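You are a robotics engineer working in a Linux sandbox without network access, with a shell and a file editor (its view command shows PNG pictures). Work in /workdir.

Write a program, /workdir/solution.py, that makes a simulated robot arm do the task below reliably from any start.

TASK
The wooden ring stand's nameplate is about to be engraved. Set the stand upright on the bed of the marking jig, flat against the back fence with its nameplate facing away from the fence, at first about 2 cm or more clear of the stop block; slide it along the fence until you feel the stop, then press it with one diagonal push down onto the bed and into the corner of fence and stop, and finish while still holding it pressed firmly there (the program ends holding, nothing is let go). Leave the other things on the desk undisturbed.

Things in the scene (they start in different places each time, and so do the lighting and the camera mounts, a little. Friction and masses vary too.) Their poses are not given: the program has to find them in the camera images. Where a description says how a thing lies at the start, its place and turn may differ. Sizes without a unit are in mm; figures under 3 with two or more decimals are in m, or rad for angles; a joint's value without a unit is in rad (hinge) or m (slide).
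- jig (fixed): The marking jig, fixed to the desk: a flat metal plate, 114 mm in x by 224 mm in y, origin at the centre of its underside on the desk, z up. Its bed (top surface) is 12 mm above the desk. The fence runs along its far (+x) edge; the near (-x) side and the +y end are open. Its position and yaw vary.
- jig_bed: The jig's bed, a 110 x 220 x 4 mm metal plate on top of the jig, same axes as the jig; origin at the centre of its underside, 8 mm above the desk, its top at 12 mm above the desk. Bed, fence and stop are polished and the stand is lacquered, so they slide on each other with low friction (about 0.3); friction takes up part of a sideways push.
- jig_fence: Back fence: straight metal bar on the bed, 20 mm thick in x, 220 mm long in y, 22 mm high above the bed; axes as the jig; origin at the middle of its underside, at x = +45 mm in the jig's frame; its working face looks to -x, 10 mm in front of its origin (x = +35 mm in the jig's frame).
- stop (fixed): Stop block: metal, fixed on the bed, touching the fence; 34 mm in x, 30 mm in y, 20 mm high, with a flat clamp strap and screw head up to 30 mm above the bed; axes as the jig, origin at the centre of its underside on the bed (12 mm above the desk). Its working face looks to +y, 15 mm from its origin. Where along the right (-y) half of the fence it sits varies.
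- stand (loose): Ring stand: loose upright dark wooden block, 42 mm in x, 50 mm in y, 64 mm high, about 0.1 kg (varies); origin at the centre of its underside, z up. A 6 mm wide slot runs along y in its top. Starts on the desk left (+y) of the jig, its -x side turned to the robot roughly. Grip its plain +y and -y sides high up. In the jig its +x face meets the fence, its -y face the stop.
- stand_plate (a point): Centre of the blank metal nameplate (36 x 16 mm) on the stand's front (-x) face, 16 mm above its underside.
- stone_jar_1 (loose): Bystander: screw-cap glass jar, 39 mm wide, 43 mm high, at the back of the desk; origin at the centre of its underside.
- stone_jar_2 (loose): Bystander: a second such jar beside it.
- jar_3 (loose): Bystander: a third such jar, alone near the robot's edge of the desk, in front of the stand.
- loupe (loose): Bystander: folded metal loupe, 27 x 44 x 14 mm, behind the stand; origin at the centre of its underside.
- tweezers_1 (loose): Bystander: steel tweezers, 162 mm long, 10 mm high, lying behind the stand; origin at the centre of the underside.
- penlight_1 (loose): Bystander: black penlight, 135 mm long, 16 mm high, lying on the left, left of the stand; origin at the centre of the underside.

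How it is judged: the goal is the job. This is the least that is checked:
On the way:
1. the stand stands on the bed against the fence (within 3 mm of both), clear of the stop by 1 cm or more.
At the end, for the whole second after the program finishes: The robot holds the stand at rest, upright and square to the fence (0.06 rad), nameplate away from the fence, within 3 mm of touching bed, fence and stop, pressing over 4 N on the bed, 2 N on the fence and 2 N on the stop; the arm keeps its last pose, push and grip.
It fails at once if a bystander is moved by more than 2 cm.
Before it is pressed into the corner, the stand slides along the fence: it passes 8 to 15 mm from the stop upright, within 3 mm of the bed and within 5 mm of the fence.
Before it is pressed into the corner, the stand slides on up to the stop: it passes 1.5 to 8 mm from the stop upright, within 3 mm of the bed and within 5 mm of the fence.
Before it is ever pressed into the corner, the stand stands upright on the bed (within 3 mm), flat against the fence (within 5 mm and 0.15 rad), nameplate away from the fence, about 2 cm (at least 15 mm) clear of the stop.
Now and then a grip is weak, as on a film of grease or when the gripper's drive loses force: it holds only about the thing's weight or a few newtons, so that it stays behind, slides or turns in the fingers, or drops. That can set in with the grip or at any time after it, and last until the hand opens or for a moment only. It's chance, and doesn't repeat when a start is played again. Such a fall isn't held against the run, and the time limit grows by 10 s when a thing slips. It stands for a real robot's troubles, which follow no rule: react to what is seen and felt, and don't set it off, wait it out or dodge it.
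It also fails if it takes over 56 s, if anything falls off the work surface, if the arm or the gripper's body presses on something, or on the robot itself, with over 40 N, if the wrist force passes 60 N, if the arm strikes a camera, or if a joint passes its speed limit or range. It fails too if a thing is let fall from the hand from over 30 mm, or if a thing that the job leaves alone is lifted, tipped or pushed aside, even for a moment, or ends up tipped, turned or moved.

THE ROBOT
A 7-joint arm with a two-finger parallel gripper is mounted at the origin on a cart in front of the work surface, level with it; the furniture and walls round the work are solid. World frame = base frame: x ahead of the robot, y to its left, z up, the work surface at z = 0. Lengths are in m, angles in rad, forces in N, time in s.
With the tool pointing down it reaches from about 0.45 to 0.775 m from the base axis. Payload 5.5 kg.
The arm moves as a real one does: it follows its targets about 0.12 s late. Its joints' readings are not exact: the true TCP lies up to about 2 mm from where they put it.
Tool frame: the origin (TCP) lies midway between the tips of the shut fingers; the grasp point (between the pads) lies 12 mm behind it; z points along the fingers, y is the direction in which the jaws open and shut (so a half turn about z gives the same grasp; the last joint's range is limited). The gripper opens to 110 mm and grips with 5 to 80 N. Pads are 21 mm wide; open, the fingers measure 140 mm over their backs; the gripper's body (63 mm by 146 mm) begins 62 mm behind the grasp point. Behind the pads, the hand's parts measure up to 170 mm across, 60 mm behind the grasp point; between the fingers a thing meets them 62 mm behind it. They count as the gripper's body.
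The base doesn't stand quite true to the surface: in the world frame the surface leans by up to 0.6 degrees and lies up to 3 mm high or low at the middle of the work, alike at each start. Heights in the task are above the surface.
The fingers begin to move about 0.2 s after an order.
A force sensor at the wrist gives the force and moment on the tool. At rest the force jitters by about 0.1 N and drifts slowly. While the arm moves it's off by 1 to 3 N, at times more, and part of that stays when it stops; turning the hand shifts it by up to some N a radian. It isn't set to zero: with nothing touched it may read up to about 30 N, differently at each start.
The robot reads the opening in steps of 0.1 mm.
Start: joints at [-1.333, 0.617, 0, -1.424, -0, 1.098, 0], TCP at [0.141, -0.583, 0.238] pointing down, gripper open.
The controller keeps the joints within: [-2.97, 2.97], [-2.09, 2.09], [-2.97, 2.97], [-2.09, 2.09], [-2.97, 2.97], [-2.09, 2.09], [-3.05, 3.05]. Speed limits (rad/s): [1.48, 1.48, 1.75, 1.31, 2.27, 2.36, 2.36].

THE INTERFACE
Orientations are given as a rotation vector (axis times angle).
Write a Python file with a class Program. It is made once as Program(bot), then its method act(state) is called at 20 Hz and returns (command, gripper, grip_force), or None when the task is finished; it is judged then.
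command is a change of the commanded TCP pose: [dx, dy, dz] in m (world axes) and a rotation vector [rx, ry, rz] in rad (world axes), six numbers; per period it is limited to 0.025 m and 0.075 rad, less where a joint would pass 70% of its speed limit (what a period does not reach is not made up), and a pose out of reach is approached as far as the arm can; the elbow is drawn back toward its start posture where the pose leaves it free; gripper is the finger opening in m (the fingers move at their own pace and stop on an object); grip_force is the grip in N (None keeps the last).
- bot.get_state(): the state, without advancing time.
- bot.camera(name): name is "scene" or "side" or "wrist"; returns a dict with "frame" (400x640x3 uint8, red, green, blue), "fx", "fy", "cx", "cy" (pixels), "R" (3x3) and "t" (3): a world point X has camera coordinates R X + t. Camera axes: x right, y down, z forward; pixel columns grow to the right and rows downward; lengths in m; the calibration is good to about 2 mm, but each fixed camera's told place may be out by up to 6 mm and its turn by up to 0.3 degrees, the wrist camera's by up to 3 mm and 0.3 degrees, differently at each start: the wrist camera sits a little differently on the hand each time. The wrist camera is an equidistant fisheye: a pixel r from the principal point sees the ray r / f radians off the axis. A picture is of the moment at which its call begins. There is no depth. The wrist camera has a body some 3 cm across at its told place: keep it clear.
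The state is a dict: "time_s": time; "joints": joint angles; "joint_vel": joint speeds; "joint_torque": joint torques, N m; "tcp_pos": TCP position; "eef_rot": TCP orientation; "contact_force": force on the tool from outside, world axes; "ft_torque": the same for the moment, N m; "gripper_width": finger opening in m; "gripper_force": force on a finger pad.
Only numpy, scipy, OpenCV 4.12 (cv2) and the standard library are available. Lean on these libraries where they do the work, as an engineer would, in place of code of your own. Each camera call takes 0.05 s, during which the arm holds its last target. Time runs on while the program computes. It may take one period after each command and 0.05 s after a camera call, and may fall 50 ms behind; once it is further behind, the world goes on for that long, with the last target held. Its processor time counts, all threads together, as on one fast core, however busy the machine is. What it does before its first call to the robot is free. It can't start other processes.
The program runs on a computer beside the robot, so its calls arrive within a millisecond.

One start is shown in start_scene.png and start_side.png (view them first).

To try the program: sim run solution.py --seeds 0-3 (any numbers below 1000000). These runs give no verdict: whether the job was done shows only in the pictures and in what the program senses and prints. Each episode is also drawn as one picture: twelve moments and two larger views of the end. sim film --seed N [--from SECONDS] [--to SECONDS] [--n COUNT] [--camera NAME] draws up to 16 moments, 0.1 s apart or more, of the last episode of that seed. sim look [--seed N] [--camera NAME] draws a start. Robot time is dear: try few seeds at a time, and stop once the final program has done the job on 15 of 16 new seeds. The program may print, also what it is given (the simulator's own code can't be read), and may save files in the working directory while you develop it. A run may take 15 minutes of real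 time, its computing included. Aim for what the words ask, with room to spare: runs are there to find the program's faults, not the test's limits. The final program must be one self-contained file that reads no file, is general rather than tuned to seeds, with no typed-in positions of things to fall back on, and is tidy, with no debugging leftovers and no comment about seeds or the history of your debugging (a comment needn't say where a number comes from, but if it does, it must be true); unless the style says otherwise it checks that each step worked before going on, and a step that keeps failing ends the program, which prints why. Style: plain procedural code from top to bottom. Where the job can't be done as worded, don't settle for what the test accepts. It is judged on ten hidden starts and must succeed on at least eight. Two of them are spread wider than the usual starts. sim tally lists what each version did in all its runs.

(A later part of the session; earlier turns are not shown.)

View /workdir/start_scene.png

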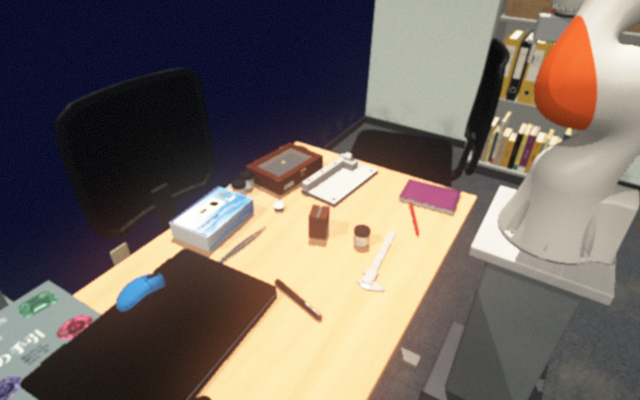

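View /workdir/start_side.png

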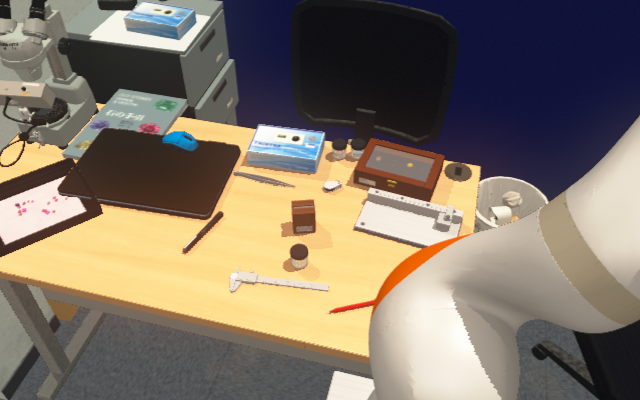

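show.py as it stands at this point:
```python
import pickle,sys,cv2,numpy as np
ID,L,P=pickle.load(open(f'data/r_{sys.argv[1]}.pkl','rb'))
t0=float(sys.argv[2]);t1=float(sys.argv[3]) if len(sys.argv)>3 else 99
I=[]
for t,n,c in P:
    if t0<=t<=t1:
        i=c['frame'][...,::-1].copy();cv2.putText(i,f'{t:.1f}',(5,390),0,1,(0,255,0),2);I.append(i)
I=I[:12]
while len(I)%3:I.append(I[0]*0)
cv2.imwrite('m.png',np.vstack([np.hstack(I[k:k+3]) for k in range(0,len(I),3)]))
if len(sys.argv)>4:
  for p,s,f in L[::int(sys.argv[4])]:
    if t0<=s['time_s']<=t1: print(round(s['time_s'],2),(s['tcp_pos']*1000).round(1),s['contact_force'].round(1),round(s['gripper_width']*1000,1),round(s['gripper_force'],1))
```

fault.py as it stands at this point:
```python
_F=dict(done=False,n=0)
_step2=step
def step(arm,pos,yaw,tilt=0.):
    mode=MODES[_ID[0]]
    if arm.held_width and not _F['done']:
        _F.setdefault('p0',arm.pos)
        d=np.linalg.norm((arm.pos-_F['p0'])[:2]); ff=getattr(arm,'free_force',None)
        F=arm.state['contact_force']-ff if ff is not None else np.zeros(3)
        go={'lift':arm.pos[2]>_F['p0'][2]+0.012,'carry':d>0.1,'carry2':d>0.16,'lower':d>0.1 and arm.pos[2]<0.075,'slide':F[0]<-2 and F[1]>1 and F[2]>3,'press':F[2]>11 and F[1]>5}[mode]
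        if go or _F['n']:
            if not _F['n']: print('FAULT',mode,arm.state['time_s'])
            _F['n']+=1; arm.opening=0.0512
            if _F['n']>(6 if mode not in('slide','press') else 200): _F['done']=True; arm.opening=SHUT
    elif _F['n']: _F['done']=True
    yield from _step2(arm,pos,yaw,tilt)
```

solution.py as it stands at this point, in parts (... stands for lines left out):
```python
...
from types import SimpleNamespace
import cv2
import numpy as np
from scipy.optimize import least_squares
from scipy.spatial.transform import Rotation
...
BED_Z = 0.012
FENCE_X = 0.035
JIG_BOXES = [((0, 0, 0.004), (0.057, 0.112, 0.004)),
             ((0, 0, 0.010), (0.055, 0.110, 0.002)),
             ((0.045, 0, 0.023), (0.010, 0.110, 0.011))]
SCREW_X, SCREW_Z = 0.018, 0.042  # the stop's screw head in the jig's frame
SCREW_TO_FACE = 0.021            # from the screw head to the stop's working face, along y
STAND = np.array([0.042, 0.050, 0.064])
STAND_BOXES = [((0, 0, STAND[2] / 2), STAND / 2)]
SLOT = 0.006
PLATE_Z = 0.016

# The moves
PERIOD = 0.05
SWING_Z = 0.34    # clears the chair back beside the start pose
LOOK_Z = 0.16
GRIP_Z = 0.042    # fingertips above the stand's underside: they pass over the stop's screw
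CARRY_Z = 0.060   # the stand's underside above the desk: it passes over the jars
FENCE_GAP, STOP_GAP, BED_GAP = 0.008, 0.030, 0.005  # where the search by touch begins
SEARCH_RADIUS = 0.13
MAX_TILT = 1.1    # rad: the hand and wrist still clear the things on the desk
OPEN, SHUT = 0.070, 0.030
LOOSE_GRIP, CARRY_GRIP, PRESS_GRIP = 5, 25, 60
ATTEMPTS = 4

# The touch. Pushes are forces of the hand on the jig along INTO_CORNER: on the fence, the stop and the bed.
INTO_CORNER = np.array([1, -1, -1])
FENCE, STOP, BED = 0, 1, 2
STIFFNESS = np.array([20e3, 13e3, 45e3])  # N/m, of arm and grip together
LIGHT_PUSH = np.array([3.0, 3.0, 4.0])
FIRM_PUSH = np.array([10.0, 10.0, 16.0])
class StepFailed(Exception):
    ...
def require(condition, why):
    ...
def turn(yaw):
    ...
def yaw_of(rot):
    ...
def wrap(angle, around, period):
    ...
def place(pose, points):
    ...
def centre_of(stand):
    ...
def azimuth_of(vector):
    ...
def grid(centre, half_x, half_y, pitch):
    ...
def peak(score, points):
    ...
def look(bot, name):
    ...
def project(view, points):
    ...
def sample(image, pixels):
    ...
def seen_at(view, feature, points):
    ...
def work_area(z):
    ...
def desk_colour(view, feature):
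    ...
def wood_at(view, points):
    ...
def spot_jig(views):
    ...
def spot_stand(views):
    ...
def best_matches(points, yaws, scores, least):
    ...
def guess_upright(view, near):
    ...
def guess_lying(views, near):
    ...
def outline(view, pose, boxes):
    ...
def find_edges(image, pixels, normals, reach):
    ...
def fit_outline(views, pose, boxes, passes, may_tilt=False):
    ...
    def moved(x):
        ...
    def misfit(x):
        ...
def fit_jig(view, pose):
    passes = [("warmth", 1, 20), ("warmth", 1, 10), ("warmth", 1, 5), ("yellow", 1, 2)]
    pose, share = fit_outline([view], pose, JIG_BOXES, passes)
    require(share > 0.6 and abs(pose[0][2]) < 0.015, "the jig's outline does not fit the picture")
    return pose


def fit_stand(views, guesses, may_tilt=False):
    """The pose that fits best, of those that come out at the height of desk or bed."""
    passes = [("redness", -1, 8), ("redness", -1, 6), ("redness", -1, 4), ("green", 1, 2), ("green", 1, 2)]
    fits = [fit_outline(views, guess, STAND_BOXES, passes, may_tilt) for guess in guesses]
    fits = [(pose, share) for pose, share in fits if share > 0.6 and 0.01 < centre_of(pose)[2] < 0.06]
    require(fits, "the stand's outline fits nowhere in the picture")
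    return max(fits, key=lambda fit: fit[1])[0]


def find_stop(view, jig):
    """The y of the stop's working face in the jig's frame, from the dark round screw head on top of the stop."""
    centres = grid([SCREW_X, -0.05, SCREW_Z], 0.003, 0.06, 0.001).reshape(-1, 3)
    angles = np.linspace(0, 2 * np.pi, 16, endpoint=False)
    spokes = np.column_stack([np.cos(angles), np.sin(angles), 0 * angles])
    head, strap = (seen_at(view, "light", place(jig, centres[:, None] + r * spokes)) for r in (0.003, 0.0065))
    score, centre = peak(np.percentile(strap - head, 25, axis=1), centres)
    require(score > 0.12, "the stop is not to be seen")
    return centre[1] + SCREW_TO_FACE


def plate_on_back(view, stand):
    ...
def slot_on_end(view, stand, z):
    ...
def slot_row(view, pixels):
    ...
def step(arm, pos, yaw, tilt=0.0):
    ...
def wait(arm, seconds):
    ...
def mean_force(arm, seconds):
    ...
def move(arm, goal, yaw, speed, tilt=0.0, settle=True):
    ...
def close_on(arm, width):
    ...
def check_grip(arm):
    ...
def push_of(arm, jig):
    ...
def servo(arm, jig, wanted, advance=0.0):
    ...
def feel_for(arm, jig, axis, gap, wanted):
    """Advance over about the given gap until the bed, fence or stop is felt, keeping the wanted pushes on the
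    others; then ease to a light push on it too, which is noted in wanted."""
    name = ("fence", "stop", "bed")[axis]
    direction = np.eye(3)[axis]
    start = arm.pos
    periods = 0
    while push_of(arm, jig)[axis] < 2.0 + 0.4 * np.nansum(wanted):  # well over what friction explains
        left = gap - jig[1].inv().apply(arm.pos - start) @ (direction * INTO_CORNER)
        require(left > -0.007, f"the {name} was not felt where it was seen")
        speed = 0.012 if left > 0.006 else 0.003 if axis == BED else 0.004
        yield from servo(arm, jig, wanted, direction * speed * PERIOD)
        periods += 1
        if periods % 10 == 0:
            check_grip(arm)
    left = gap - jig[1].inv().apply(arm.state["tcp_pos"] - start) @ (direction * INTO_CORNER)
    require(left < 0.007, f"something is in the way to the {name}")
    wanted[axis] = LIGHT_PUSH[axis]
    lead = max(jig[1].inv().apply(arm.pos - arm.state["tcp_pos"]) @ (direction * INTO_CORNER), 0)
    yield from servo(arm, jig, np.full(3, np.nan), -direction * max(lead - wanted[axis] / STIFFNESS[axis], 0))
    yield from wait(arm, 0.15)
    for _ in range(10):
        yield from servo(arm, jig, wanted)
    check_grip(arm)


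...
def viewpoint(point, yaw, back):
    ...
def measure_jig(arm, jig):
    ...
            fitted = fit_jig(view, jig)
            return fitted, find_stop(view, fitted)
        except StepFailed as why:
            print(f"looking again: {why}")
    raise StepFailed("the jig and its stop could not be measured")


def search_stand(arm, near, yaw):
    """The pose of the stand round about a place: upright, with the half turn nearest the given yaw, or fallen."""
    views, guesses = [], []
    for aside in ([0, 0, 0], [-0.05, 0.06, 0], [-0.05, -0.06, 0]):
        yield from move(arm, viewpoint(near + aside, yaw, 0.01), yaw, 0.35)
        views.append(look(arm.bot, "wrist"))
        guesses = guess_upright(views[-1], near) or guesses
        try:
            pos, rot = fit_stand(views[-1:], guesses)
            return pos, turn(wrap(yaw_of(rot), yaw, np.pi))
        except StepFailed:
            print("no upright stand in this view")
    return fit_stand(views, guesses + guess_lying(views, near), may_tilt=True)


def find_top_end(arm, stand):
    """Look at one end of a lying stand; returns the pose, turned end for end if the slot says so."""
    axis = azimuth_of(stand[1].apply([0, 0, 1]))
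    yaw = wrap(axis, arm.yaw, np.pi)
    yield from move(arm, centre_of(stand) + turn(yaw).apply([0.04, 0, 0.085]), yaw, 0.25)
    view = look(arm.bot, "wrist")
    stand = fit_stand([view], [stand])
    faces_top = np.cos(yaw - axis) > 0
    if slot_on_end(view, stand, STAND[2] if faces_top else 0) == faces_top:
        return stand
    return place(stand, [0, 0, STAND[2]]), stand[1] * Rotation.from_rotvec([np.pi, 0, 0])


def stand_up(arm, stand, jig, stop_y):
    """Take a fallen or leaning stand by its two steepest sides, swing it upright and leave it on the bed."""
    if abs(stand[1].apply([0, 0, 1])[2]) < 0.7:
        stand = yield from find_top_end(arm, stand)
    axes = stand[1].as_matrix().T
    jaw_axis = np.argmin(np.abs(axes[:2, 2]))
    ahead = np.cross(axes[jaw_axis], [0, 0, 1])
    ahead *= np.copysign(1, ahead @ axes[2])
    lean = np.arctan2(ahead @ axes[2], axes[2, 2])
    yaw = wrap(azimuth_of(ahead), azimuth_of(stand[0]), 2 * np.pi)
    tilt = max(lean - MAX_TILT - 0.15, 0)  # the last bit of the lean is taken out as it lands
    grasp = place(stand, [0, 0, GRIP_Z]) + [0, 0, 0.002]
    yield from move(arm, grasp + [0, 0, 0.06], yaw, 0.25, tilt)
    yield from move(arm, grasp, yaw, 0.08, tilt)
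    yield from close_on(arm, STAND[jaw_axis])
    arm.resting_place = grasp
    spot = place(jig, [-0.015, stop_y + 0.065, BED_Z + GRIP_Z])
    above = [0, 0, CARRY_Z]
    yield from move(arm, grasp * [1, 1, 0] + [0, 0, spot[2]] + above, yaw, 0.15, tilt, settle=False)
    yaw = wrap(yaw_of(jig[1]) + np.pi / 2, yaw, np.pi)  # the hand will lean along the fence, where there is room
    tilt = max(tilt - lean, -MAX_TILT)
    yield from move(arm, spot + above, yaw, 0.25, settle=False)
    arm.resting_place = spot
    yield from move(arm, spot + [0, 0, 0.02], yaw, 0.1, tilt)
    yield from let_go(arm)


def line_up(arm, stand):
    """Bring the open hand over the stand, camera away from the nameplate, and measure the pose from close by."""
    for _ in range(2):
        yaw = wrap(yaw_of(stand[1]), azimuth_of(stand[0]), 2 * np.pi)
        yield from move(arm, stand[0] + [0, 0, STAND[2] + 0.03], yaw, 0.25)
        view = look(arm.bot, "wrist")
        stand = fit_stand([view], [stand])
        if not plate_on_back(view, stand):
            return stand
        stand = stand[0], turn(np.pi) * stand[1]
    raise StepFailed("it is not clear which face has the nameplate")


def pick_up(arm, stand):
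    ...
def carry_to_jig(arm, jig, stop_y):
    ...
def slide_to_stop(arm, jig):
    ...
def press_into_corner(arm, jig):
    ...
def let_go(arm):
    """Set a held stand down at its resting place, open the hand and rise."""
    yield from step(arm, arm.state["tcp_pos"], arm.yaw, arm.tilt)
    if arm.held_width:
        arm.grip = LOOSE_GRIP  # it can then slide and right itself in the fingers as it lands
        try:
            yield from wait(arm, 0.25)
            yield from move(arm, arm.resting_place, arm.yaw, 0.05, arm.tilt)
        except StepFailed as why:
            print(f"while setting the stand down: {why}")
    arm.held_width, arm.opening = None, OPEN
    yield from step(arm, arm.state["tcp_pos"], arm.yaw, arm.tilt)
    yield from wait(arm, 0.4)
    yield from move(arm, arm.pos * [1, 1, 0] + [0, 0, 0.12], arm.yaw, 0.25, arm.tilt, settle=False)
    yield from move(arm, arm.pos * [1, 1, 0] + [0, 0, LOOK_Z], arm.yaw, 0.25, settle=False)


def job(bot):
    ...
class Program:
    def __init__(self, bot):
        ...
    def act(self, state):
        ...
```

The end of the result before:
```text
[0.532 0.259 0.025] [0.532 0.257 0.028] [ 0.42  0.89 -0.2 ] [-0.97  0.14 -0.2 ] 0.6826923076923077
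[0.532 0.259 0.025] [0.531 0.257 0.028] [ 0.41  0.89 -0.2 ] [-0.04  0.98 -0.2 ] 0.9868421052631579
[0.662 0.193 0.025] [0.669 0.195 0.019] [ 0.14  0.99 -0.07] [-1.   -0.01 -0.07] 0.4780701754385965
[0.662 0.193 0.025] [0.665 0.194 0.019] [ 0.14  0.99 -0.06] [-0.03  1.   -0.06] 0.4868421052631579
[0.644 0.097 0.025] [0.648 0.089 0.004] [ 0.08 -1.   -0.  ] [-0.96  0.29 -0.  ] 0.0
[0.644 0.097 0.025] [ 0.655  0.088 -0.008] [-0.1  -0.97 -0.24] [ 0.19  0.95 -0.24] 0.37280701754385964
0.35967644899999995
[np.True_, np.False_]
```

```bash
cd /workdir; sed -i "s/'carry2':d>0.16/'carry2':d>0.16,'carry0':d>0.035/" fault.py; (cat solution.py hook.py; echo "MODES={120378:'carry',143832:'carry',134297:'carry0',112360:'carry2',134989:'press',117569:'carry2'}"; cat fault.py) > devf.py; sim run devf.py --seeds 4-7 | grep -v "rows"
```

```text
seed 4: ran (32.64 s, 0.34 s of it while the program computed)
  peaks (forces smoothed over 0.04 s; joint_speed as a share of its limit): {'wrist_N': 21.4, 'joint_speed': 0.42}
  printed:
    id 120378
    fit [495.   76.7  -6.7] -0.002 [0. 0. 1.] 0.98
    fit [497.5 277.   -6.9] 0.388 [0. 0. 1.] 1.0
    fit [497.1 276.9  -6.5] 0.387 [0. 0. 1.] 1.0
    FAULT carry 10.3333
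    attempt 1 failed at 10.9 s: the stand slipped out of the fingers
    fit [506.7  95.4   4.1] 0.016 [0. 0. 1.] 0.93
    fit [398.3 -22.  -33.4] -1.592 [0. 0. 1.] 0.28
    fit [411.9  -3.3  -1.7] -1.558 [0. 0. 1.] 0.0
    fit [506.4  95.4   4.7] 0.017 [0. 0. 1.] 0.75
    felt 2 t 21.4 [ 0.  -0.  -5.4] [ 1.1 -0.1  4.3]
    felt 0 t 24.0 [ 7.9  0.  -0. ] [2.7 0.1 4.3]
    felt 1 t 29.2 [ -0.1 -31.4  -0.2] [3.2 3.1 3.9]
    holding: 10.0 N toward the fence, 10.6 N toward the stop, 16.1 N down
seed 5: ran (63.98 s, 1.93 s of it while the program computed)
  peaks (forces smoothed over 0.04 s; joint_speed as a share of its limit): {'wrist_N': 53.99, 'joint_speed': 0.48}
  printed:
    id 143832
    fit [524.8 125.9  -5.5] -0.111 [0. 0. 1.] 0.98
    fit [541.6 457.8  -7.1] -0.701 [0. 0. 1.] 1.0
    fit [540.7 456.9  -5.6] -0.695 [0. 0. 1.] 1.0
    FAULT carry 11.8
    attempt 1 failed at 12.3 s: the stand slipped out of the fingers
    no upright stand in this view
    no upright stand in this view
    no upright stand in this view
    fit [522.3 230.6  35.2] -2.492 [ 0.33  0.91 -0.25] 0.65
    fit [521.6 229.9  33.6] 2.792 [ 0.34  0.92 -0.2 ] 0.99
    fit [664.8 163.6  20.2] -1.7 [ 0.15  0.99 -0.06] 0.47
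    fit [660.3 162.1  20.5] 3.006 [ 0.14  0.99 -0.  ] 0.48
    fit [6.456e+02 1.226e+02 6.000e-01] 0.292 [ 0.07 -1.   -0.06] 0.0
    fit [650.  114.8 -29.5] 0.008 [-0.01 -0.94  0.33] 0.0
    the stand has fallen over or leans: standing it up
    fit [520.1 231.8  32.4] 2.782 [ 0.35  0.91 -0.2 ] 0.96
    attempt 2 failed at 25.9 s: the stand slipped out of the fingers
    no upright stand in this view
    no upright stand in this view
    fit [530.3 260.2 -22.4] -0.304 [0. 0. 1.] 0.74
    fit [607.8 120.1   3.5] -0.124 [0. 0. 1.] 0.34
    no upright stand in this view
    fit [524.7 242.7  -9.7] -0.359 [0.03 0.24 0.97] 0.62
    fit [617.1 129.3 -17. ] 0.073 [ 0.2  -0.21  0.96] 0.33
    fit [513.3 230.7  39.3] -1.459 [ 0.36  0.9  -0.25] 0.54
    fit [516.8 229.3  33.2] 2.792 [ 0.34  0.92 -0.2 ] 0.98
    fit [626.1 171.3  38. ] 0.214 [ 0.02 -0.98 -0.18] 0.4
    fit [659.6 177.9   3. ] -0.133 [ 0.04 -0.96 -0.26] 0.55
    fit [641.6 204.5  19.1] 2.877 [ 0.99 -0.11 -0.03] 0.52
    fit [644.6 208.8  15. ] 1.444 [ 0.99 -0.13  0.04] 0.52
    the stand has fallen over or leans: standing it up
    fit [517.4 230.2  32.6] 2.793 [ 0.34  0.92 -0.2 ] 0.97
    fit [514.  155.    3.4] -0.109 [0. 0. 1.] 0.96
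    fit [513.9 154.6   5.1] -0.105 [0. 0. 1.] 0.99
    felt 2 t 53.7 [ 0.  -0.  -6.7] [ 1.  -0.6  4.1]
    felt 0 t 56.1 [ 6.9  0.1 -0. ] [3.  1.  4.5]
    felt 1 t 60.5 [  0.1 -29.2  -0.1] [3.6 3.9 4.8]
    holding: 10.2 N toward the fence, 10.9 N toward the stop, 15.9 N down
seed 6: ran (33.12 s, 1.23 s of it while the program computed)
  peaks (forces smoothed over 0.04 s; joint_speed as a share of its limit): {'wrist_N': 8.07, 'joint_speed': 0.47}
  printed:
    id 134297
    fit [513.1  68.1  -2.3] -0.062 [0. 0. 1.] 1.0
    fit [477.2 284.2  -4.2] 0.267 [0. 0. 1.] 1.0
    fit [477.4 284.   -2.3] 0.27 [0. 0. 1.] 0.99
    FAULT carry0 10.0667
    attempt 1 failed at 10.6 s: the stand slipped out of the fingers
    fit [643.   94.8  56.9] -0.125 [0. 0. 1.] 0.42
    fit [554.1 211.3 -26.5] -1.589 [0. 0. 1.] 0.51
    no upright stand in this view
    fit [554.6 225.3 -21.6] -1.586 [0. 0. 1.] 0.68
    fit [554.  228.7 -23.2] -1.583 [0. 0. 1.] 0.47
    attempt 2 failed at 16.1 s: the stand's outline fits nowhere in the picture
    fit [643.1  94.9  56.9] -0.123 [0. 0. 1.] 0.46
    fit [554.3 211.2 -25.6] -1.583 [0. 0. 1.] 0.51
    no upright stand in this view
    fit [554.6 225.3 -21.6] -1.585 [0. 0. 1.] 0.68
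    fit [554.  228.8 -23.2] -1.583 [0. 0. 1.] 0.46
    attempt 3 failed at 23.2 s: the stand's outline fits nowhere in the picture
    fit [647.8  98.   25.7] -0.123 [0. 0. 1.] 0.37
    fit [554.3 211.2 -25.6] -1.584 [0. 0. 1.] 0.51
    no upright stand in this view
    fit [554.6 225.3 -21.6] -1.585 [0. 0. 1.] 0.68
    fit [554.  228.8 -23.1] -1.585 [0. 0. 1.] 0.45
    attempt 4 failed at 30.5 s: the stand's outline fits nowhere in the picture
    giving up after 4 attempts
seed 7: ran (52.5 s, 1.2 s of it while the program computed)
  peaks (forces smoothed over 0.04 s; joint_speed as a share of its limit): {'wrist_N': 20.93, 'joint_speed': 0.64}
  printed:
    id 112360
    fit [511.3 132.1  -3.3] -0.136 [0. 0. 1.] 0.98
    fit [510.5 438.1  -4.9] -0.025 [0. 0. 1.] 1.0
    fit [510.7 438.   -3.5] -0.026 [0. 0. 1.] 1.0
    FAULT carry2 11.2333
    attempt 1 failed at 11.8 s: the stand slipped out of the fingers
    fit [ 663.9   17.2 -123.2] -1.683 [0. 0. 1.] 0.62
    fit [642.  135.   87.5] -0.111 [0. 0. 1.] 0.25
    no upright stand in this view
    fit [661.1  41.9 -40.8] -1.659 [0. 0. 1.] 0.34
    no upright stand in this view
    fit [653.7  49.5   0. ] -1.44 [0. 0. 1.] 0.0
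    no upright stand in this view
    fit [648.5  52.5 -12.3] -1.703 [0.37 0.1  0.92] 0.31
    fit [520.9 118.8  35.5] 2.959 [0.12 0.99 0.01] 0.66
    fit [518.8 119.   33.3] 3.012 [0.13 0.99 0.01] 0.96
    fit [666.4 223.7  30.1] -1.362 [-0.16 -0.98  0.14] 0.41
    fit [663.1 223.3  23.8] -0.146 [-0.17 -0.97  0.18] 0.48
    fit [626.7  47.5  -9.9] -1.144 [ 0.95 -0.09  0.29] 0.25
    fit [627.5  63.9  17.8] 1.378 [ 0.98 -0.19  0.01] 0.36
    the stand has fallen over or leans: standing it up
    fit [519.9 119.3  32.9] 3.019 [0.12 0.99 0.01] 0.87
    fit [502.  187.    6.1] -0.127 [0. 0. 1.] 1.0
    fit [502.3 186.9   7.3] -0.121 [0. 0. 1.] 1.0
    felt 2 t 41.4 [ 0.   0.  -6.7] [ 0.7 -0.7  4.3]
    felt 0 t 44.0 [ 7.7  0.1 -0.1] [3.  0.9 4.2]
    felt 1 t 49.0 [ -0.1 -31.3  -0.1] [3.2 3.1 3.9]
    holding: 10.4 N toward the fence, 10.5 N toward the stop, 15.7 N down
seed 4 drawn, picture: /workdir/pics/film_30_4.png
seed 5 drawn, picture: /workdir/pics/film_30_5.png
seed 6 drawn, picture: /workdir/pics/film_30_6.png
seed 7 drawn, picture: /workdir/pics/film_30_7.png
4 run
```

```bash
cd /workdir; python3 show.py 134297 10 17; cp m.png m2.png; python3 show.py 143832 16 45 4 | awk '$1>20 && $1<28 || $1>34 && $1<44'; sim film --seed 5 --from 20 --to 43 --n 16 --camera scene
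```

View /workdir/m2.png

```text
20.08 [543.9 289.7 109. ] [ 0.3 -7.2 -0.5] 70.0 0.0
20.28 [542.9 287.2 107.8] [ 0.8 -6.5 -2. ] 70.0 0.0
20.48 [541.9 284.5 106.5] [ 1.2 -5.6 -0.6] 70.0 0.0
20.68 [540.7 281.6 105.1] [ 0.7 -7.2 -1.6] 70.0 0.0
20.88 [539.5 278.5 103.6] [ 1.4 -7.5 -0.9] 70.0 0.0
21.08 [538.2 275.4 102. ] [ 1.4 -6.5 -0. ] 70.0 0.0
21.28 [536.9 272.2 100.5] [ 1.9 -5.9 -0.6] 70.0 0.0
21.48 [535.6 269.1  98.9] [ 0.9 -6.2 -1. ] 70.0 0.0
21.68 [534.3 266.1  97.4] [ 0.9 -6.5  0. ] 70.0 0.0
21.88 [533.  263.2  95.9] [ 1.8 -5.4 -0.6] 70.0 0.0
22.08 [531.8 260.5  94.6] [ 1.7 -5.8 -1.8] 70.0 0.0
22.28 [530.7 258.   93.4] [ 1.5 -5.1 -0.6] 70.0 0.0
22.48 [529.8 255.9  92.3] [ 1.2 -6.3 -0.7] 70.0 0.0
22.68 [528.9 254.1  91.3] [ 1.3 -5.8 -1. ] 70.0 0.0
22.88 [528.3 252.6  90.6] [ 1.  -6.  -1.4] 70.0 0.0
23.08 [527.9 251.7  90.2] [ 1.9 -6.2 -1.5] 70.0 0.0
23.28 [527.6 251.3  89.9] [ 1.  -6.  -1.1] 70.0 0.0
23.48 [527.6 251.2  89.9] [ 1.4 -6.1 -1.1] 70.0 0.0
23.68 [527.7 251.2  89.2] [ 1.  -6.2 -0.9] 70.0 0.0
23.88 [527.7 251.2  82.1] [ 1.3 -5.3 -1.1] 70.0 0.0
24.08 [527.7 251.2  68.4] [ 1.1 -6.8 -1. ] 70.0 0.0
24.28 [527.7 251.2  52.5] [ 1.3 -5.7 -0.9] 70.0 0.0
24.48 [527.6 251.2  38.5] [ 1.4 -6.5 -2.2] 70.0 0.0
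24.68 [527.8 251.3  31.3] [ -9.3 -10.3  33.7] 69.9 17.8
24.88 [528.  251.3  31. ] [-16.2 -13.7  48.8] 69.8 25.0
25.08 [528.  251.4  31. ] [-16.6 -13.7  49.2] 69.8 25.2
25.28 [527.7 251.3  30. ] [ 0.7 -5.1  1.6] 42.0 24.9
25.48 [527.7 251.3  30. ] [ 1.7 -6.  -1.4] 42.0 5.0
25.68 [527.5 251.2  38.5] [ 2.7 -5.7 -2.8] 42.0 3.2
25.88 [527.6 251.3  64.4] [ 1.1 -6.2 -0.1] 38.2 0.0
26.08 [527.7 250.8  77.7] [ 0.5 -6.3 -2.5] 30.1 0.0
26.28 [527.8 250.6  78.7] [ 1.4 -6.2 -1.2] 55.6 0.0
26.48 [527.7 250.6  78.8] [ 1.4 -6.1 -1.9] 69.8 0.0
26.68 [527.6 250.6  91.9] [ 1.2 -5.5 -1.7] 70.0 0.0
26.88 [527.9 250.7 115.9] [ 1.2 -5.8  0.6] 70.0 0.0
27.08 [527.6 250.5 132.5] [ 2.3 -7.3 -2. ] 70.0 0.0
27.28 [527.9 250.9 155.9] [ 1.7 -4.5  0.8] 70.0 0.0
27.48 [528.9 253.7 159.9] [ 2.  -6.3 -0.9] 70.0 0.0
27.68 [530.9 259.  160. ] [ 1.9 -6.1 -0.7] 70.0 0.0
27.88 [531.2 259.9 160. ] [ 1.3 -6.2 -1.4] 70.0 0.0
34.17 [524.7 249.6  50.2] [ 0.9 -5.7 -3. ] 42.1 24.8
34.38 [524.9 249.7  79.6] [ 0.5 -6.3 -1.9] 42.1 24.8
34.58 [524.9 249.7 103. ] [ 1.6 -5.6 -1.2] 42.1 24.8
34.77 [524.3 241.  108.3] [ 2.1 -4.9 -2. ] 42.1 24.8
34.98 [521.  201.5 108.4] [ 2.4 -4.1 -2.8] 42.0 23.3
35.17 [514.7 162.4 108.5] [ 1.6 -7.8 -2.7] 42.0 21.7
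35.38 [512.7 153.  108.2] [ 0.9 -6.2 -2.1] 42.0 21.7
35.58 [512.6 152.6 106.7] [ 0.5 -6.6 -1.7] 42.0 21.7
35.77 [512.5 152.6 103.8] [ 0.9 -6.1 -2.4] 42.0 21.7
35.98 [512.5 152.6  99.9] [ 1.5 -6.7 -1.5] 42.0 21.7
36.17 [512.5 152.6  95.3] [ 1.3 -5.2 -2. ] 42.0 21.7
36.38 [512.5 152.6  90.3] [ 1.6 -6.5 -2.4] 42.0 21.7
36.58 [512.6 152.6  85.3] [ 0.8 -5.4 -1.6] 42.0 21.7
36.77 [512.6 152.6  80.4] [ 1.1 -5.8 -2.6] 42.0 21.7
36.98 [512.6 152.6  76. ] [ 1.5 -5.  -2.8] 42.0 21.7
37.17 [512.6 152.7  72.4] [ 1.3 -5.5 -3. ] 42.0 21.7
37.38 [512.6 152.7  69.8] [ 1.6 -5.3 -3.3] 42.0 21.7
37.58 [512.6 152.7  68.5] [ 1.5 -5.8 -3.3] 42.0 21.7
37.77 [512.6 152.7  68.5] [ 1.4 -5.6 -3. ] 42.0 21.7
37.98 [512.5 152.2  68.4] [ 1.7 -5.6 -2.7] 42.0 5.0
38.17 [512.5 152.   68.4] [ 1.3 -5.5 -2.9] 42.0 5.0
38.38 [512.5 152.2  64.7] [ 1.7 -5.8 -2.8] 42.0 5.0
38.58 [512.6 152.5  55. ] [ 2.  -5.4 -2.2] 42.0 5.0
38.77 [512.6 152.6  49.3] [ 2.5 -5.7  3. ] 42.0 5.0
38.98 [512.7 152.7  48.8] [ 2.3 -5.4  3.3] 42.1 5.0
39.17 [512.6 152.1  48.9] [ 1.5 -5.2 -0.8] 42.1 5.0
39.38 [512.6 151.9  48.8] [ 1.5 -5.5 -1.8] 69.2 0.0
39.58 [512.4 151.8  54.1] [ 1.6 -5.6 -4.6] 70.0 0.0
39.77 [512.7 152.   95.2] [ 0.4 -5.5 -0.7] 70.0 0.0
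39.98 [512.7 152.1 118.8] [ 1.2 -5.1 -0.8] 70.0 0.0
40.17 [512.5 152.  121.1] [ 2.  -5.2 -2.4] 70.0 0.0
40.38 [512.6 151.9 123.7] [ 0.8 -5.6 -2. ] 70.0 0.0
40.58 [512.6 151.9 127.3] [ 0.7 -5.7 -1.8] 70.0 0.0
40.77 [512.6 151.8 131.6] [ 2.1 -5.7 -1.4] 70.0 0.0
40.98 [512.5 151.8 136.4] [ 2.5 -6.5 -1.6] 70.0 0.0
41.17 [512.5 151.9 141.5] [ 1.3 -4.5 -1.7] 70.0 0.0
41.38 [512.5 151.9 146.4] [ 0.9 -6.1 -0.2] 70.0 0.0
41.58 [512.4 151.9 151.1] [ 1.9 -7.3 -1.2] 70.0 0.0
41.77 [512.5 151.9 155. ] [ 1.2 -6.2 -0.9] 70.0 0.0
41.98 [512.5 151.9 158. ] [ 1.2 -6.  -1.2] 70.0 0.0
42.17 [512.6 151.8 159.7] [ 0.8 -6.7 -0.6] 70.0 0.0
42.38 [512.5 151.9 160. ] [ 1.5 -6.3 -1.7] 70.0 0.0
42.58 [512.1 151.9 160. ] [ 1.  -5.2 -0.8] 70.0 0.0
42.77 [511.3 151.9 160. ] [ 1.1 -5.9 -1.6] 70.0 0.0
42.98 [510.3 151.9 160. ] [ 0.5 -5.  -1.2] 70.0 0.0
43.17 [509.1 151.9 160. ] [ 0.8 -6.7 -1.4] 70.0 0.0
43.38 [507.7 151.9 160. ] [ 1.7 -5.8 -1.6] 70.0 0.0
43.58 [506.4 151.9 160. ] [ 1.  -6.4 -1.2] 70.0 0.0
43.77 [505.2 151.9 160. ] [ 1.2 -5.6 -0.5] 70.0 0.0
43.98 [504.1 151.9 160. ] [ 1.5 -6.7 -0.5] 70.0 0.0
picture: /workdir/pics/part_1_5.png
```

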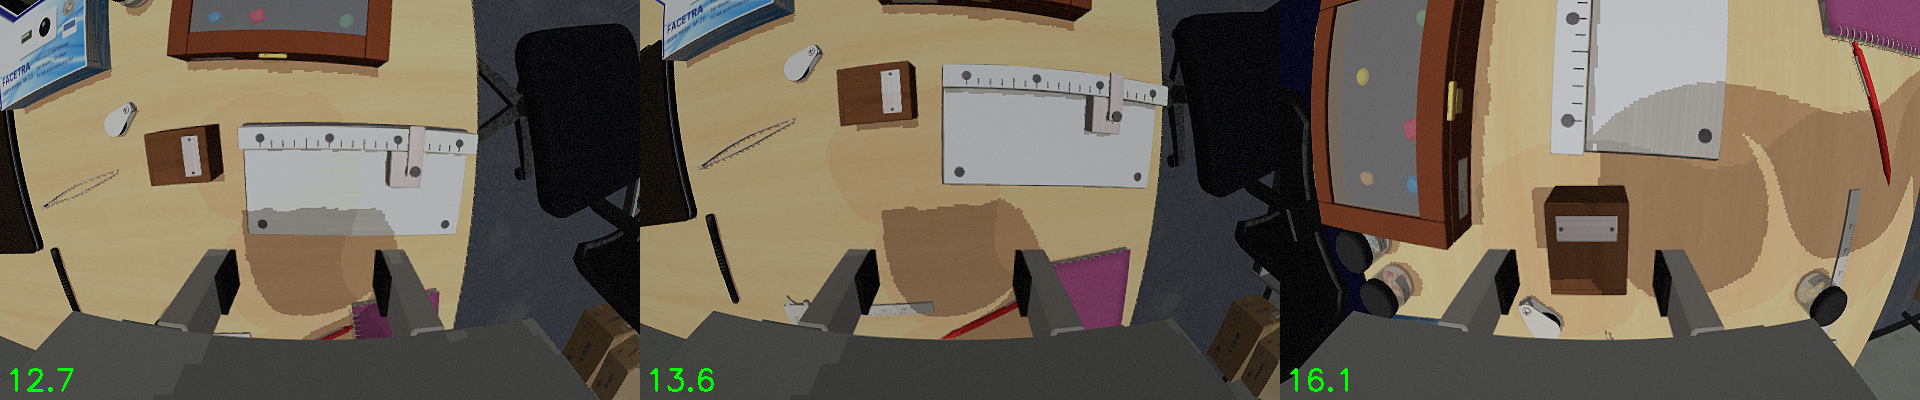

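```bash
cd /workdir; python3 - <<'E'
s=open('solution.py').read()
def rep(a,b,new):
    global s
    i=s.index(a); j=s.index(b,i); s=s[:i]+new+s[j:]
def sub(a,b):
    global s
    assert a in s,a
    s=s.replace(a,b)
rep('def fit_stand','def find_stop','''def fit_stand(views, guesses, may_tilt=False, least_share=0.6):
    """The pose that fits best, of those that come out resting at the height of desk or bed."""
    passes = [("redness", -1, 8), ("redness", -1, 6), ("redness", -1, 4), ("green", 1, 2), ("green", 1, 2)]
    fits = [fit_outline(views, guess, STAND_BOXES, passes, may_tilt) for guess in guesses]
    fits = [(pose, share) for pose, share in fits if share > least_share
            and -0.016 < centre_of(pose)[2] - np.abs(pose[1].as_matrix()[2]) @ STAND / 2 < 0.024]
    require(fits, "the stand's outline fits nowhere in the picture")
    return max(fits, key=lambda fit: fit[1])[0]


''')
rep('def search_stand','def find_top_end','''def search_stand(arm, near, yaw):
    """The pose of the stand round about a place. One view does if it plainly shows the stand upright."""
    views, guesses = [], []
    for aside in ([0, 0, 0], [-0.05, 0.06, 0], [-0.05, -0.06, 0]):
        yield from move(arm, viewpoint(near + aside, yaw, 0.01), yaw, 0.35)
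        views.append(look(arm.bot, "wrist"))
        found = guess_upright(views[-1], near)
        guesses += found[:2]
        try:
            return fit_stand(views[-1:], found, least_share=0.85)
        except StepFailed:
            print("this view does not plainly show the stand upright")
    return fit_stand(views, guesses + guess_lying(views, near), may_tilt=True)


''')
sub('''def line_up(arm, stand):
    """Bring the open hand over the stand, camera away from the nameplate, and measure the pose from close by."""
''','''def line_up(arm, stand):
    """Bring the open hand over the stand, camera away from the nameplate, and measure the pose from close by."""
    stand = stand[0], turn(wrap(yaw_of(stand[1]), arm.yaw, np.pi))
''')
sub('''    grasp = place(stand, [0, 0, GRIP_Z]) + [0, 0, 0.002]
''','''    grasp = place(stand, [0, 0, GRIP_Z])
    arm.opening = STAND[jaw_axis] + 0.016
    tips = grid([0, arm.opening / 2 + FINGER[1] / 2, 0], *FINGER / 2, 0.002).reshape(-1, 3)
    floor = jig_height(jig, stop_y, place((grasp, turn(yaw)), np.vstack([tips, -tips])))
    rise = max(floor + 0.007 - grasp[2], 0.002)
    require(rise < STAND[1 - jaw_axis] / 2 - 0.008, "the jig leaves the fingers no room beside the fallen stand")
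    grasp = grasp + [0, 0, rise]
''')
sub('''def stand_up(''','''def jig_height(jig, stop_y, points):
    """The height of the highest part of the jig that is under, or within 3 mm of, any of the points."""
    stop = (SCREW_X, stop_y - STOP_SIZE[1] / 2, BED_Z + STOP_SIZE[2] / 2), STOP_SIZE / 2
    local = jig[1].inv().apply(points - jig[0])
    tops = [centre[2] + half[2] for centre, half in JIG_BOXES + [stop]
            if np.any(np.all((np.abs(local - centre) - half)[:, :2] < 0.003, axis=1))]
    return jig[0][2] + max(tops, default=0)


def stand_up(''')
sub('''STAND = np''','''STOP_SIZE = np.array([0.034, 0.030, 0.030])  # with strap and screw
STAND = np''')
sub('''OPEN, SHUT =''','''FINGER = np.array([0.021, 0.015])  # width and thickness
OPEN, SHUT =''')
open('solution.py','w').write(s)
E
(cat solution.py hook.py; echo "MODES={120378:'carry0',143832:'carry',134297:'carry0',112360:'carry2',134989:'carry0',117569:'carry'}"; cat fault.py) > devf.py; sim run devf.py --seeds 5,6,8,9 | grep -v "rows" | grep -v " 0\.[0-5][0-9]*$"
```

```text
seed 5: ran (55.76 s, 0.96 s of it while the program computed)
  peaks (forces smoothed over 0.04 s; joint_speed as a share of its limit): {'wrist_N': 21.19, 'joint_speed': 0.48}
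  printed:
    id 143832
    fit [524.8 125.9  -5.5] -0.111 [0. 0. 1.] 0.98
    fit [541.6 457.8  -7.1] -0.701 [0. 0. 1.] 1.0
    fit [540.7 456.9  -5.7] -0.695 [0. 0. 1.] 1.0
    FAULT carry 11.7667
    attempt 1 failed at 12.3 s: the stand slipped out of the fingers
    this view does not plainly show the stand upright
    this view does not plainly show the stand upright
    this view does not plainly show the stand upright
    fit [518.1 227.3  36.1] -2.409 [ 0.28  0.92 -0.27] 0.64
    fit [517.6 226.5  34.8] 2.837 [ 0.3   0.93 -0.22] 0.98
    the stand has fallen over or leans: standing it up
    fit [516.1 228.4  33.3] 2.829 [ 0.3   0.93 -0.22] 0.96
    fit [514.1 155.6   3.4] -0.11 [0. 0. 1.] 0.97
    fit [514.  155.3   5. ] -0.107 [0. 0. 1.] 0.96
    felt 2 t 45.3 [ 0.   0.  -6.8] [ 0.9 -0.6  4.3]
    felt 0 t 47.7 [ 6.9  0.1 -0. ] [2.8 0.8 4.2]
    felt 1 t 52.3 [  0.1 -29.2  -0.1] [3.7 3.7 4.7]
    holding: 10.3 N toward the fence, 10.7 N toward the stop, 16.2 N down
seed 6: stopped at 56.00 s: out of time (56.0 s, 1.43 s of it while the program computed)
  peaks (forces smoothed over 0.04 s; joint_speed as a share of its limit): {'wrist_N': 18.32, 'joint_speed': 0.58}
  printed:
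    id 134297
    fit [513.1  68.1  -2.3] -0.062 [0. 0. 1.] 1.0
    fit [477.2 284.2  -4.2] 0.267 [0. 0. 1.] 1.0
    fit [477.5 284.   -2.3] 0.271 [0. 0. 1.] 0.99
    FAULT carry0 10.1167
    attempt 1 failed at 10.7 s: the stand slipped out of the fingers
    this view does not plainly show the stand upright
    fit [557.5 225.1 -21.9] -1.575 [0. 0. 1.] 0.67
    this view does not plainly show the stand upright
    this view does not plainly show the stand upright
    fit [556.7 221.3  -9.5] -1.54 [0.02 0.36 0.93] 0.8
    fit [557.1 265.6  20.1] 2.549 [ 0.01 -1.   -0.02] 1.0
    the stand has fallen over or leans: standing it up
    fit [556.2 266.4  19.2] 2.55 [ 0.01 -1.   -0.02] 1.0
    fit [498.2 110.1   6.6] 1.515 [0. 0. 1.] 0.99
    fit [500.5 109.7   8.8] 1.519 [0. 0. 1.] 1.0
    felt 2 t 47.3 [ 0.1  0.  -5.9] [ 0.5 -0.1  4.4]
    felt 0 t 49.8 [ 7.3  0.  -0.1] [2.8 0.2 4.4]
    felt 1 t 54.4 [ -0.  -29.7  -0.1] [3.1 3.1 3.7]
seed 8: ran (57.01 s, 0.96 s of it while the program computed)
  peaks (forces smoothed over 0.04 s; joint_speed as a share of its limit): {'wrist_N': 20.52, 'joint_speed': 0.55}
  printed:
    id 134989
    fit [454.3 129.8  -3. ] 0.141 [0. 0. 1.] 1.0
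    fit [423.  313.4  -5.2] -0.211 [0. 0. 1.] 1.0
    fit [423.7 313.4  -3.7] -0.208 [0. 0. 1.] 1.0
    attempt 1 failed at 9.3 s: the grip has lost its force
    fit [423.8 314.4  -5.7] -0.206 [0. 0. 1.] 1.0
    fit [424.  314.4  -3.6] -0.206 [0. 0. 1.] 1.0
    FAULT carry0 16.1917
    attempt 2 failed at 16.7 s: the stand slipped out of the fingers
    this view does not plainly show the stand upright
    this view does not plainly show the stand upright
    this view does not plainly show the stand upright
    fit [442.1 335.7   8.2] -2.271 [ 0.08 -0.97  0.24] 0.65
    fit [448.2 333.9  21.7] -0.014 [-0.01 -1.    0.01] 0.97
    the stand has fallen over or leans: standing it up
    fit [447.8 330.7  22.2] -0.019 [-0.02 -1.    0.01] 0.95
    fit [432.7 155.7   6.2] 0.14 [0. 0. 1.] 1.0
    fit [432.5 155.5   7.5] 0.143 [0. 0. 1.] 1.0
    felt 2 t 46.3 [ 0.  -0.  -6.7] [ 1.1 -0.4  4.2]
    felt 0 t 48.8 [ 7.2  0.  -0. ] [2.8 0.3 4.2]
    felt 1 t 53.6 [  0.1 -30.5  -0.2] [3.  2.5 4.1]
    holding: 9.9 N toward the fence, 10.0 N toward the stop, 16.2 N down
seed 9: ran (32.88 s, 0.43 s of it while the program computed)
  peaks (forces smoothed over 0.04 s; joint_speed as a share of its limit): {'wrist_N': 20.61, 'joint_speed': 0.44}
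  printed:
    id 117569
    fit [521.  155.5  -3.3] 0.138 [0. 0. 1.] 0.98
    fit [492.2 347.2  -4.6] -0.217 [0. 0. 1.] 1.0
    fit [491.9 347.1  -3.2] -0.217 [0. 0. 1.] 1.0
    FAULT carry 10.525
    attempt 1 failed at 11.1 s: the stand slipped out of the fingers
    fit [508.6 175.3   6.6] 0.802 [0. 0. 1.] 1.0
    fit [509.7 175.9   8.6] 0.807 [0. 0. 1.] 1.0
    felt 2 t 22.3 [ 0.1  0.  -5. ] [0.7 0.  4.3]
    felt 0 t 24.8 [ 7.2  0.  -0.1] [ 2.7 -0.1  4.4]
    felt 1 t 29.4 [  0.  -29.4  -0.2] [3.2 3.1 3.9]
    holding: 10.0 N toward the fence, 10.0 N toward the stop, 15.9 N down
seed 5 drawn, picture: /workdir/pics/film_34_5.png
seed 6 drawn, picture: /workdir/pics/film_34_6.png
seed 8 drawn, picture: /workdir/pics/film_34_8.png
seed 9 drawn, picture: /workdir/pics/film_34_9.png
4 run
```

```bash
cd /workdir; python3 - <<'E'
s=open('solution.py').read()
a='''    yield from move(arm, arm.pos * [1, 1, 0] + [0, 0, 0.12], arm.yaw, 0.25, arm.tilt, settle=False)
    yield from move(arm, arm.pos * [1, 1, 0] + [0, 0, LOOK_Z], arm.yaw, 0.25, settle=False)
'''
assert a in s
s=s.replace(a,'''    yield from move(arm, arm.pos * [1, 1, 0] + [0, 0, LOOK_Z], arm.yaw, 0.25, arm.tilt, settle=False)
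''')
s=s.replace("speed = 0.012 if left","speed = 0.015 if left")
open('solution.py','w').write(s)
E
cat > p3.py <<'E'
import pickle
class Program:
    def __init__(s,bot):
        d={n:bot.camera(n) for n in ('scene','side')}
        pickle.dump(d,open('/workdir/data/c_%d.pkl'%(abs(d['side']['t'][0])*1e6),'wb'))
    def act(s,st): return None
E
sim run p3.py --seeds 100-123 | tail -1
cat > t9.py <<'E'
import solution as S
from solution import *
import pickle,glob
class B:
    def __init__(s,c): s.c=c
    def camera(s,n): return s.c[n]
R=[]
def peak(score,points):
    at = np.unravel_index(np.argmax(score), score.shape)
    R.append((score[at],score[np.linalg.norm(points-points[at],axis=-1)>0.08].max()))
    return score[at], points[at]
S.peak=peak;I=[]
for f in sorted(glob.glob('data/c_*')):
    d=pickle.load(open(f,'rb'));V=[look(B(d),n) for n in ('side','scene')]
    R.clear();j=spot_jig(V);a=np.max(R,axis=0);R.clear();s=spot_stand(V)
    print(f,j[0][:2].round(3),round(yaw_of(j[1]),2),a.round(2),s[:2].round(3),np.round(R[0],2))
    im=V[0]['frame'][...,::-1].copy()
    for p in (j[0],s+[0,0,.03]): cv2.circle(im,tuple(project(V[0],p).astype(int)),3,(0,255,0),-1)
    I.append(im[90:310,170:490])
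cv2.imwrite('m.png',np.vstack([np.hstack(I[k:k+6]) for k in range(0,24,6)]))
E
python3 t9.py
```

View /workdir/m.png

```text
24 run
data/c_109497.pkl [0.475 0.095] 0.24 [0.73 0.42] [0.35 0.31] [0.61 0.48]
data/c_110698.pkl [0.48  0.115] 0.08 [0.76 0.41] [0.525 0.45 ] [0.5 0.5]
data/c_110971.pkl [0.49  0.075] -0.0 [0.68 0.39] [0.44  0.265] [0.61 0.28]
data/c_112942.pkl [0.535 0.105] -0.0 [0.84 0.38] [0.535 0.29 ] [0.53 0.48]
data/c_114282.pkl [0.495 0.095] -0.0 [0.68 0.39] [0.475 0.345] [0.64 0.58]
data/c_114624.pkl [0.505 0.15 ] -0.0 [0.8 0.4] [0.44  0.335] [0.58 0.47]
data/c_117720.pkl [0.48 0.14] -0.0 [0.82 0.42] [0.34 0.4 ] [0.54 0.44]
data/c_121374.pkl [0.51  0.115] -0.0 [0.8 0.4] [0.435 0.47 ] [0.69 0.53]
data/c_124138.pkl [0.545 0.145] -0.16 [0.81 0.42] [0.535 0.425] [0.54 0.5 ]
data/c_124964.pkl [0.515 0.215] -0.16 [0.81 0.41] [0.485 0.405] [0.64 0.29]
data/c_126293.pkl [0.465 0.08 ] 0.08 [0.64 0.41] [0.745 0.035] [0.47 0.46]
data/c_128857.pkl [0.505 0.15 ] -0.16 [0.79 0.43] [0.77 0.19] [0.54 0.53]
data/c_133017.pkl [0.475 0.185] 0.08 [0.86 0.43] [0.575 0.37 ] [0.49 0.42]
data/c_136382.pkl [0.485 0.185] -0.08 [0.82 0.44] [0.51  0.445] [0.56 0.47]
data/c_136729.pkl [0.505 0.085] -0.16 [0.63 0.38] [0.49  0.285] [0.52 0.43]
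data/c_137038.pkl [0.515 0.085] 0.16 [0.78 0.43] [0.375 0.275] [0.63 0.51]
data/c_138183.pkl [0.545 0.175] -0.24 [0.79 0.41] [0.415 0.445] [0.73 0.42]
data/c_138954.pkl [0.48 0.14] 0.24 [0.83 0.43] [0.4   0.325] [0.64 0.48]
data/c_140170.pkl [0.47 0.1 ] 0.08 [0.72 0.41] [0.49 0.36] [0.65 0.51]
data/c_140861.pkl [0.535 0.105] -0.16 [0.78 0.38] [0.505 0.275] [0.62 0.47]
data/c_142020.pkl [0.51 0.09] -0.08 [0.68 0.41] [0.765 0.195] [0.49 0.45]
data/c_146117.pkl [0.515 0.08 ] 0.16 [0.84 0.44] [0.77  0.195] [0.46 0.42]
data/c_151735.pkl [0.51  0.135] 0.16 [0.85 0.43] [0.5   0.425] [0.71 0.46]
data/c_98910.pkl [0.505 0.1  ] -0.16 [0.72 0.4 ] [0.36 0.35] [0.68 0.49]
```

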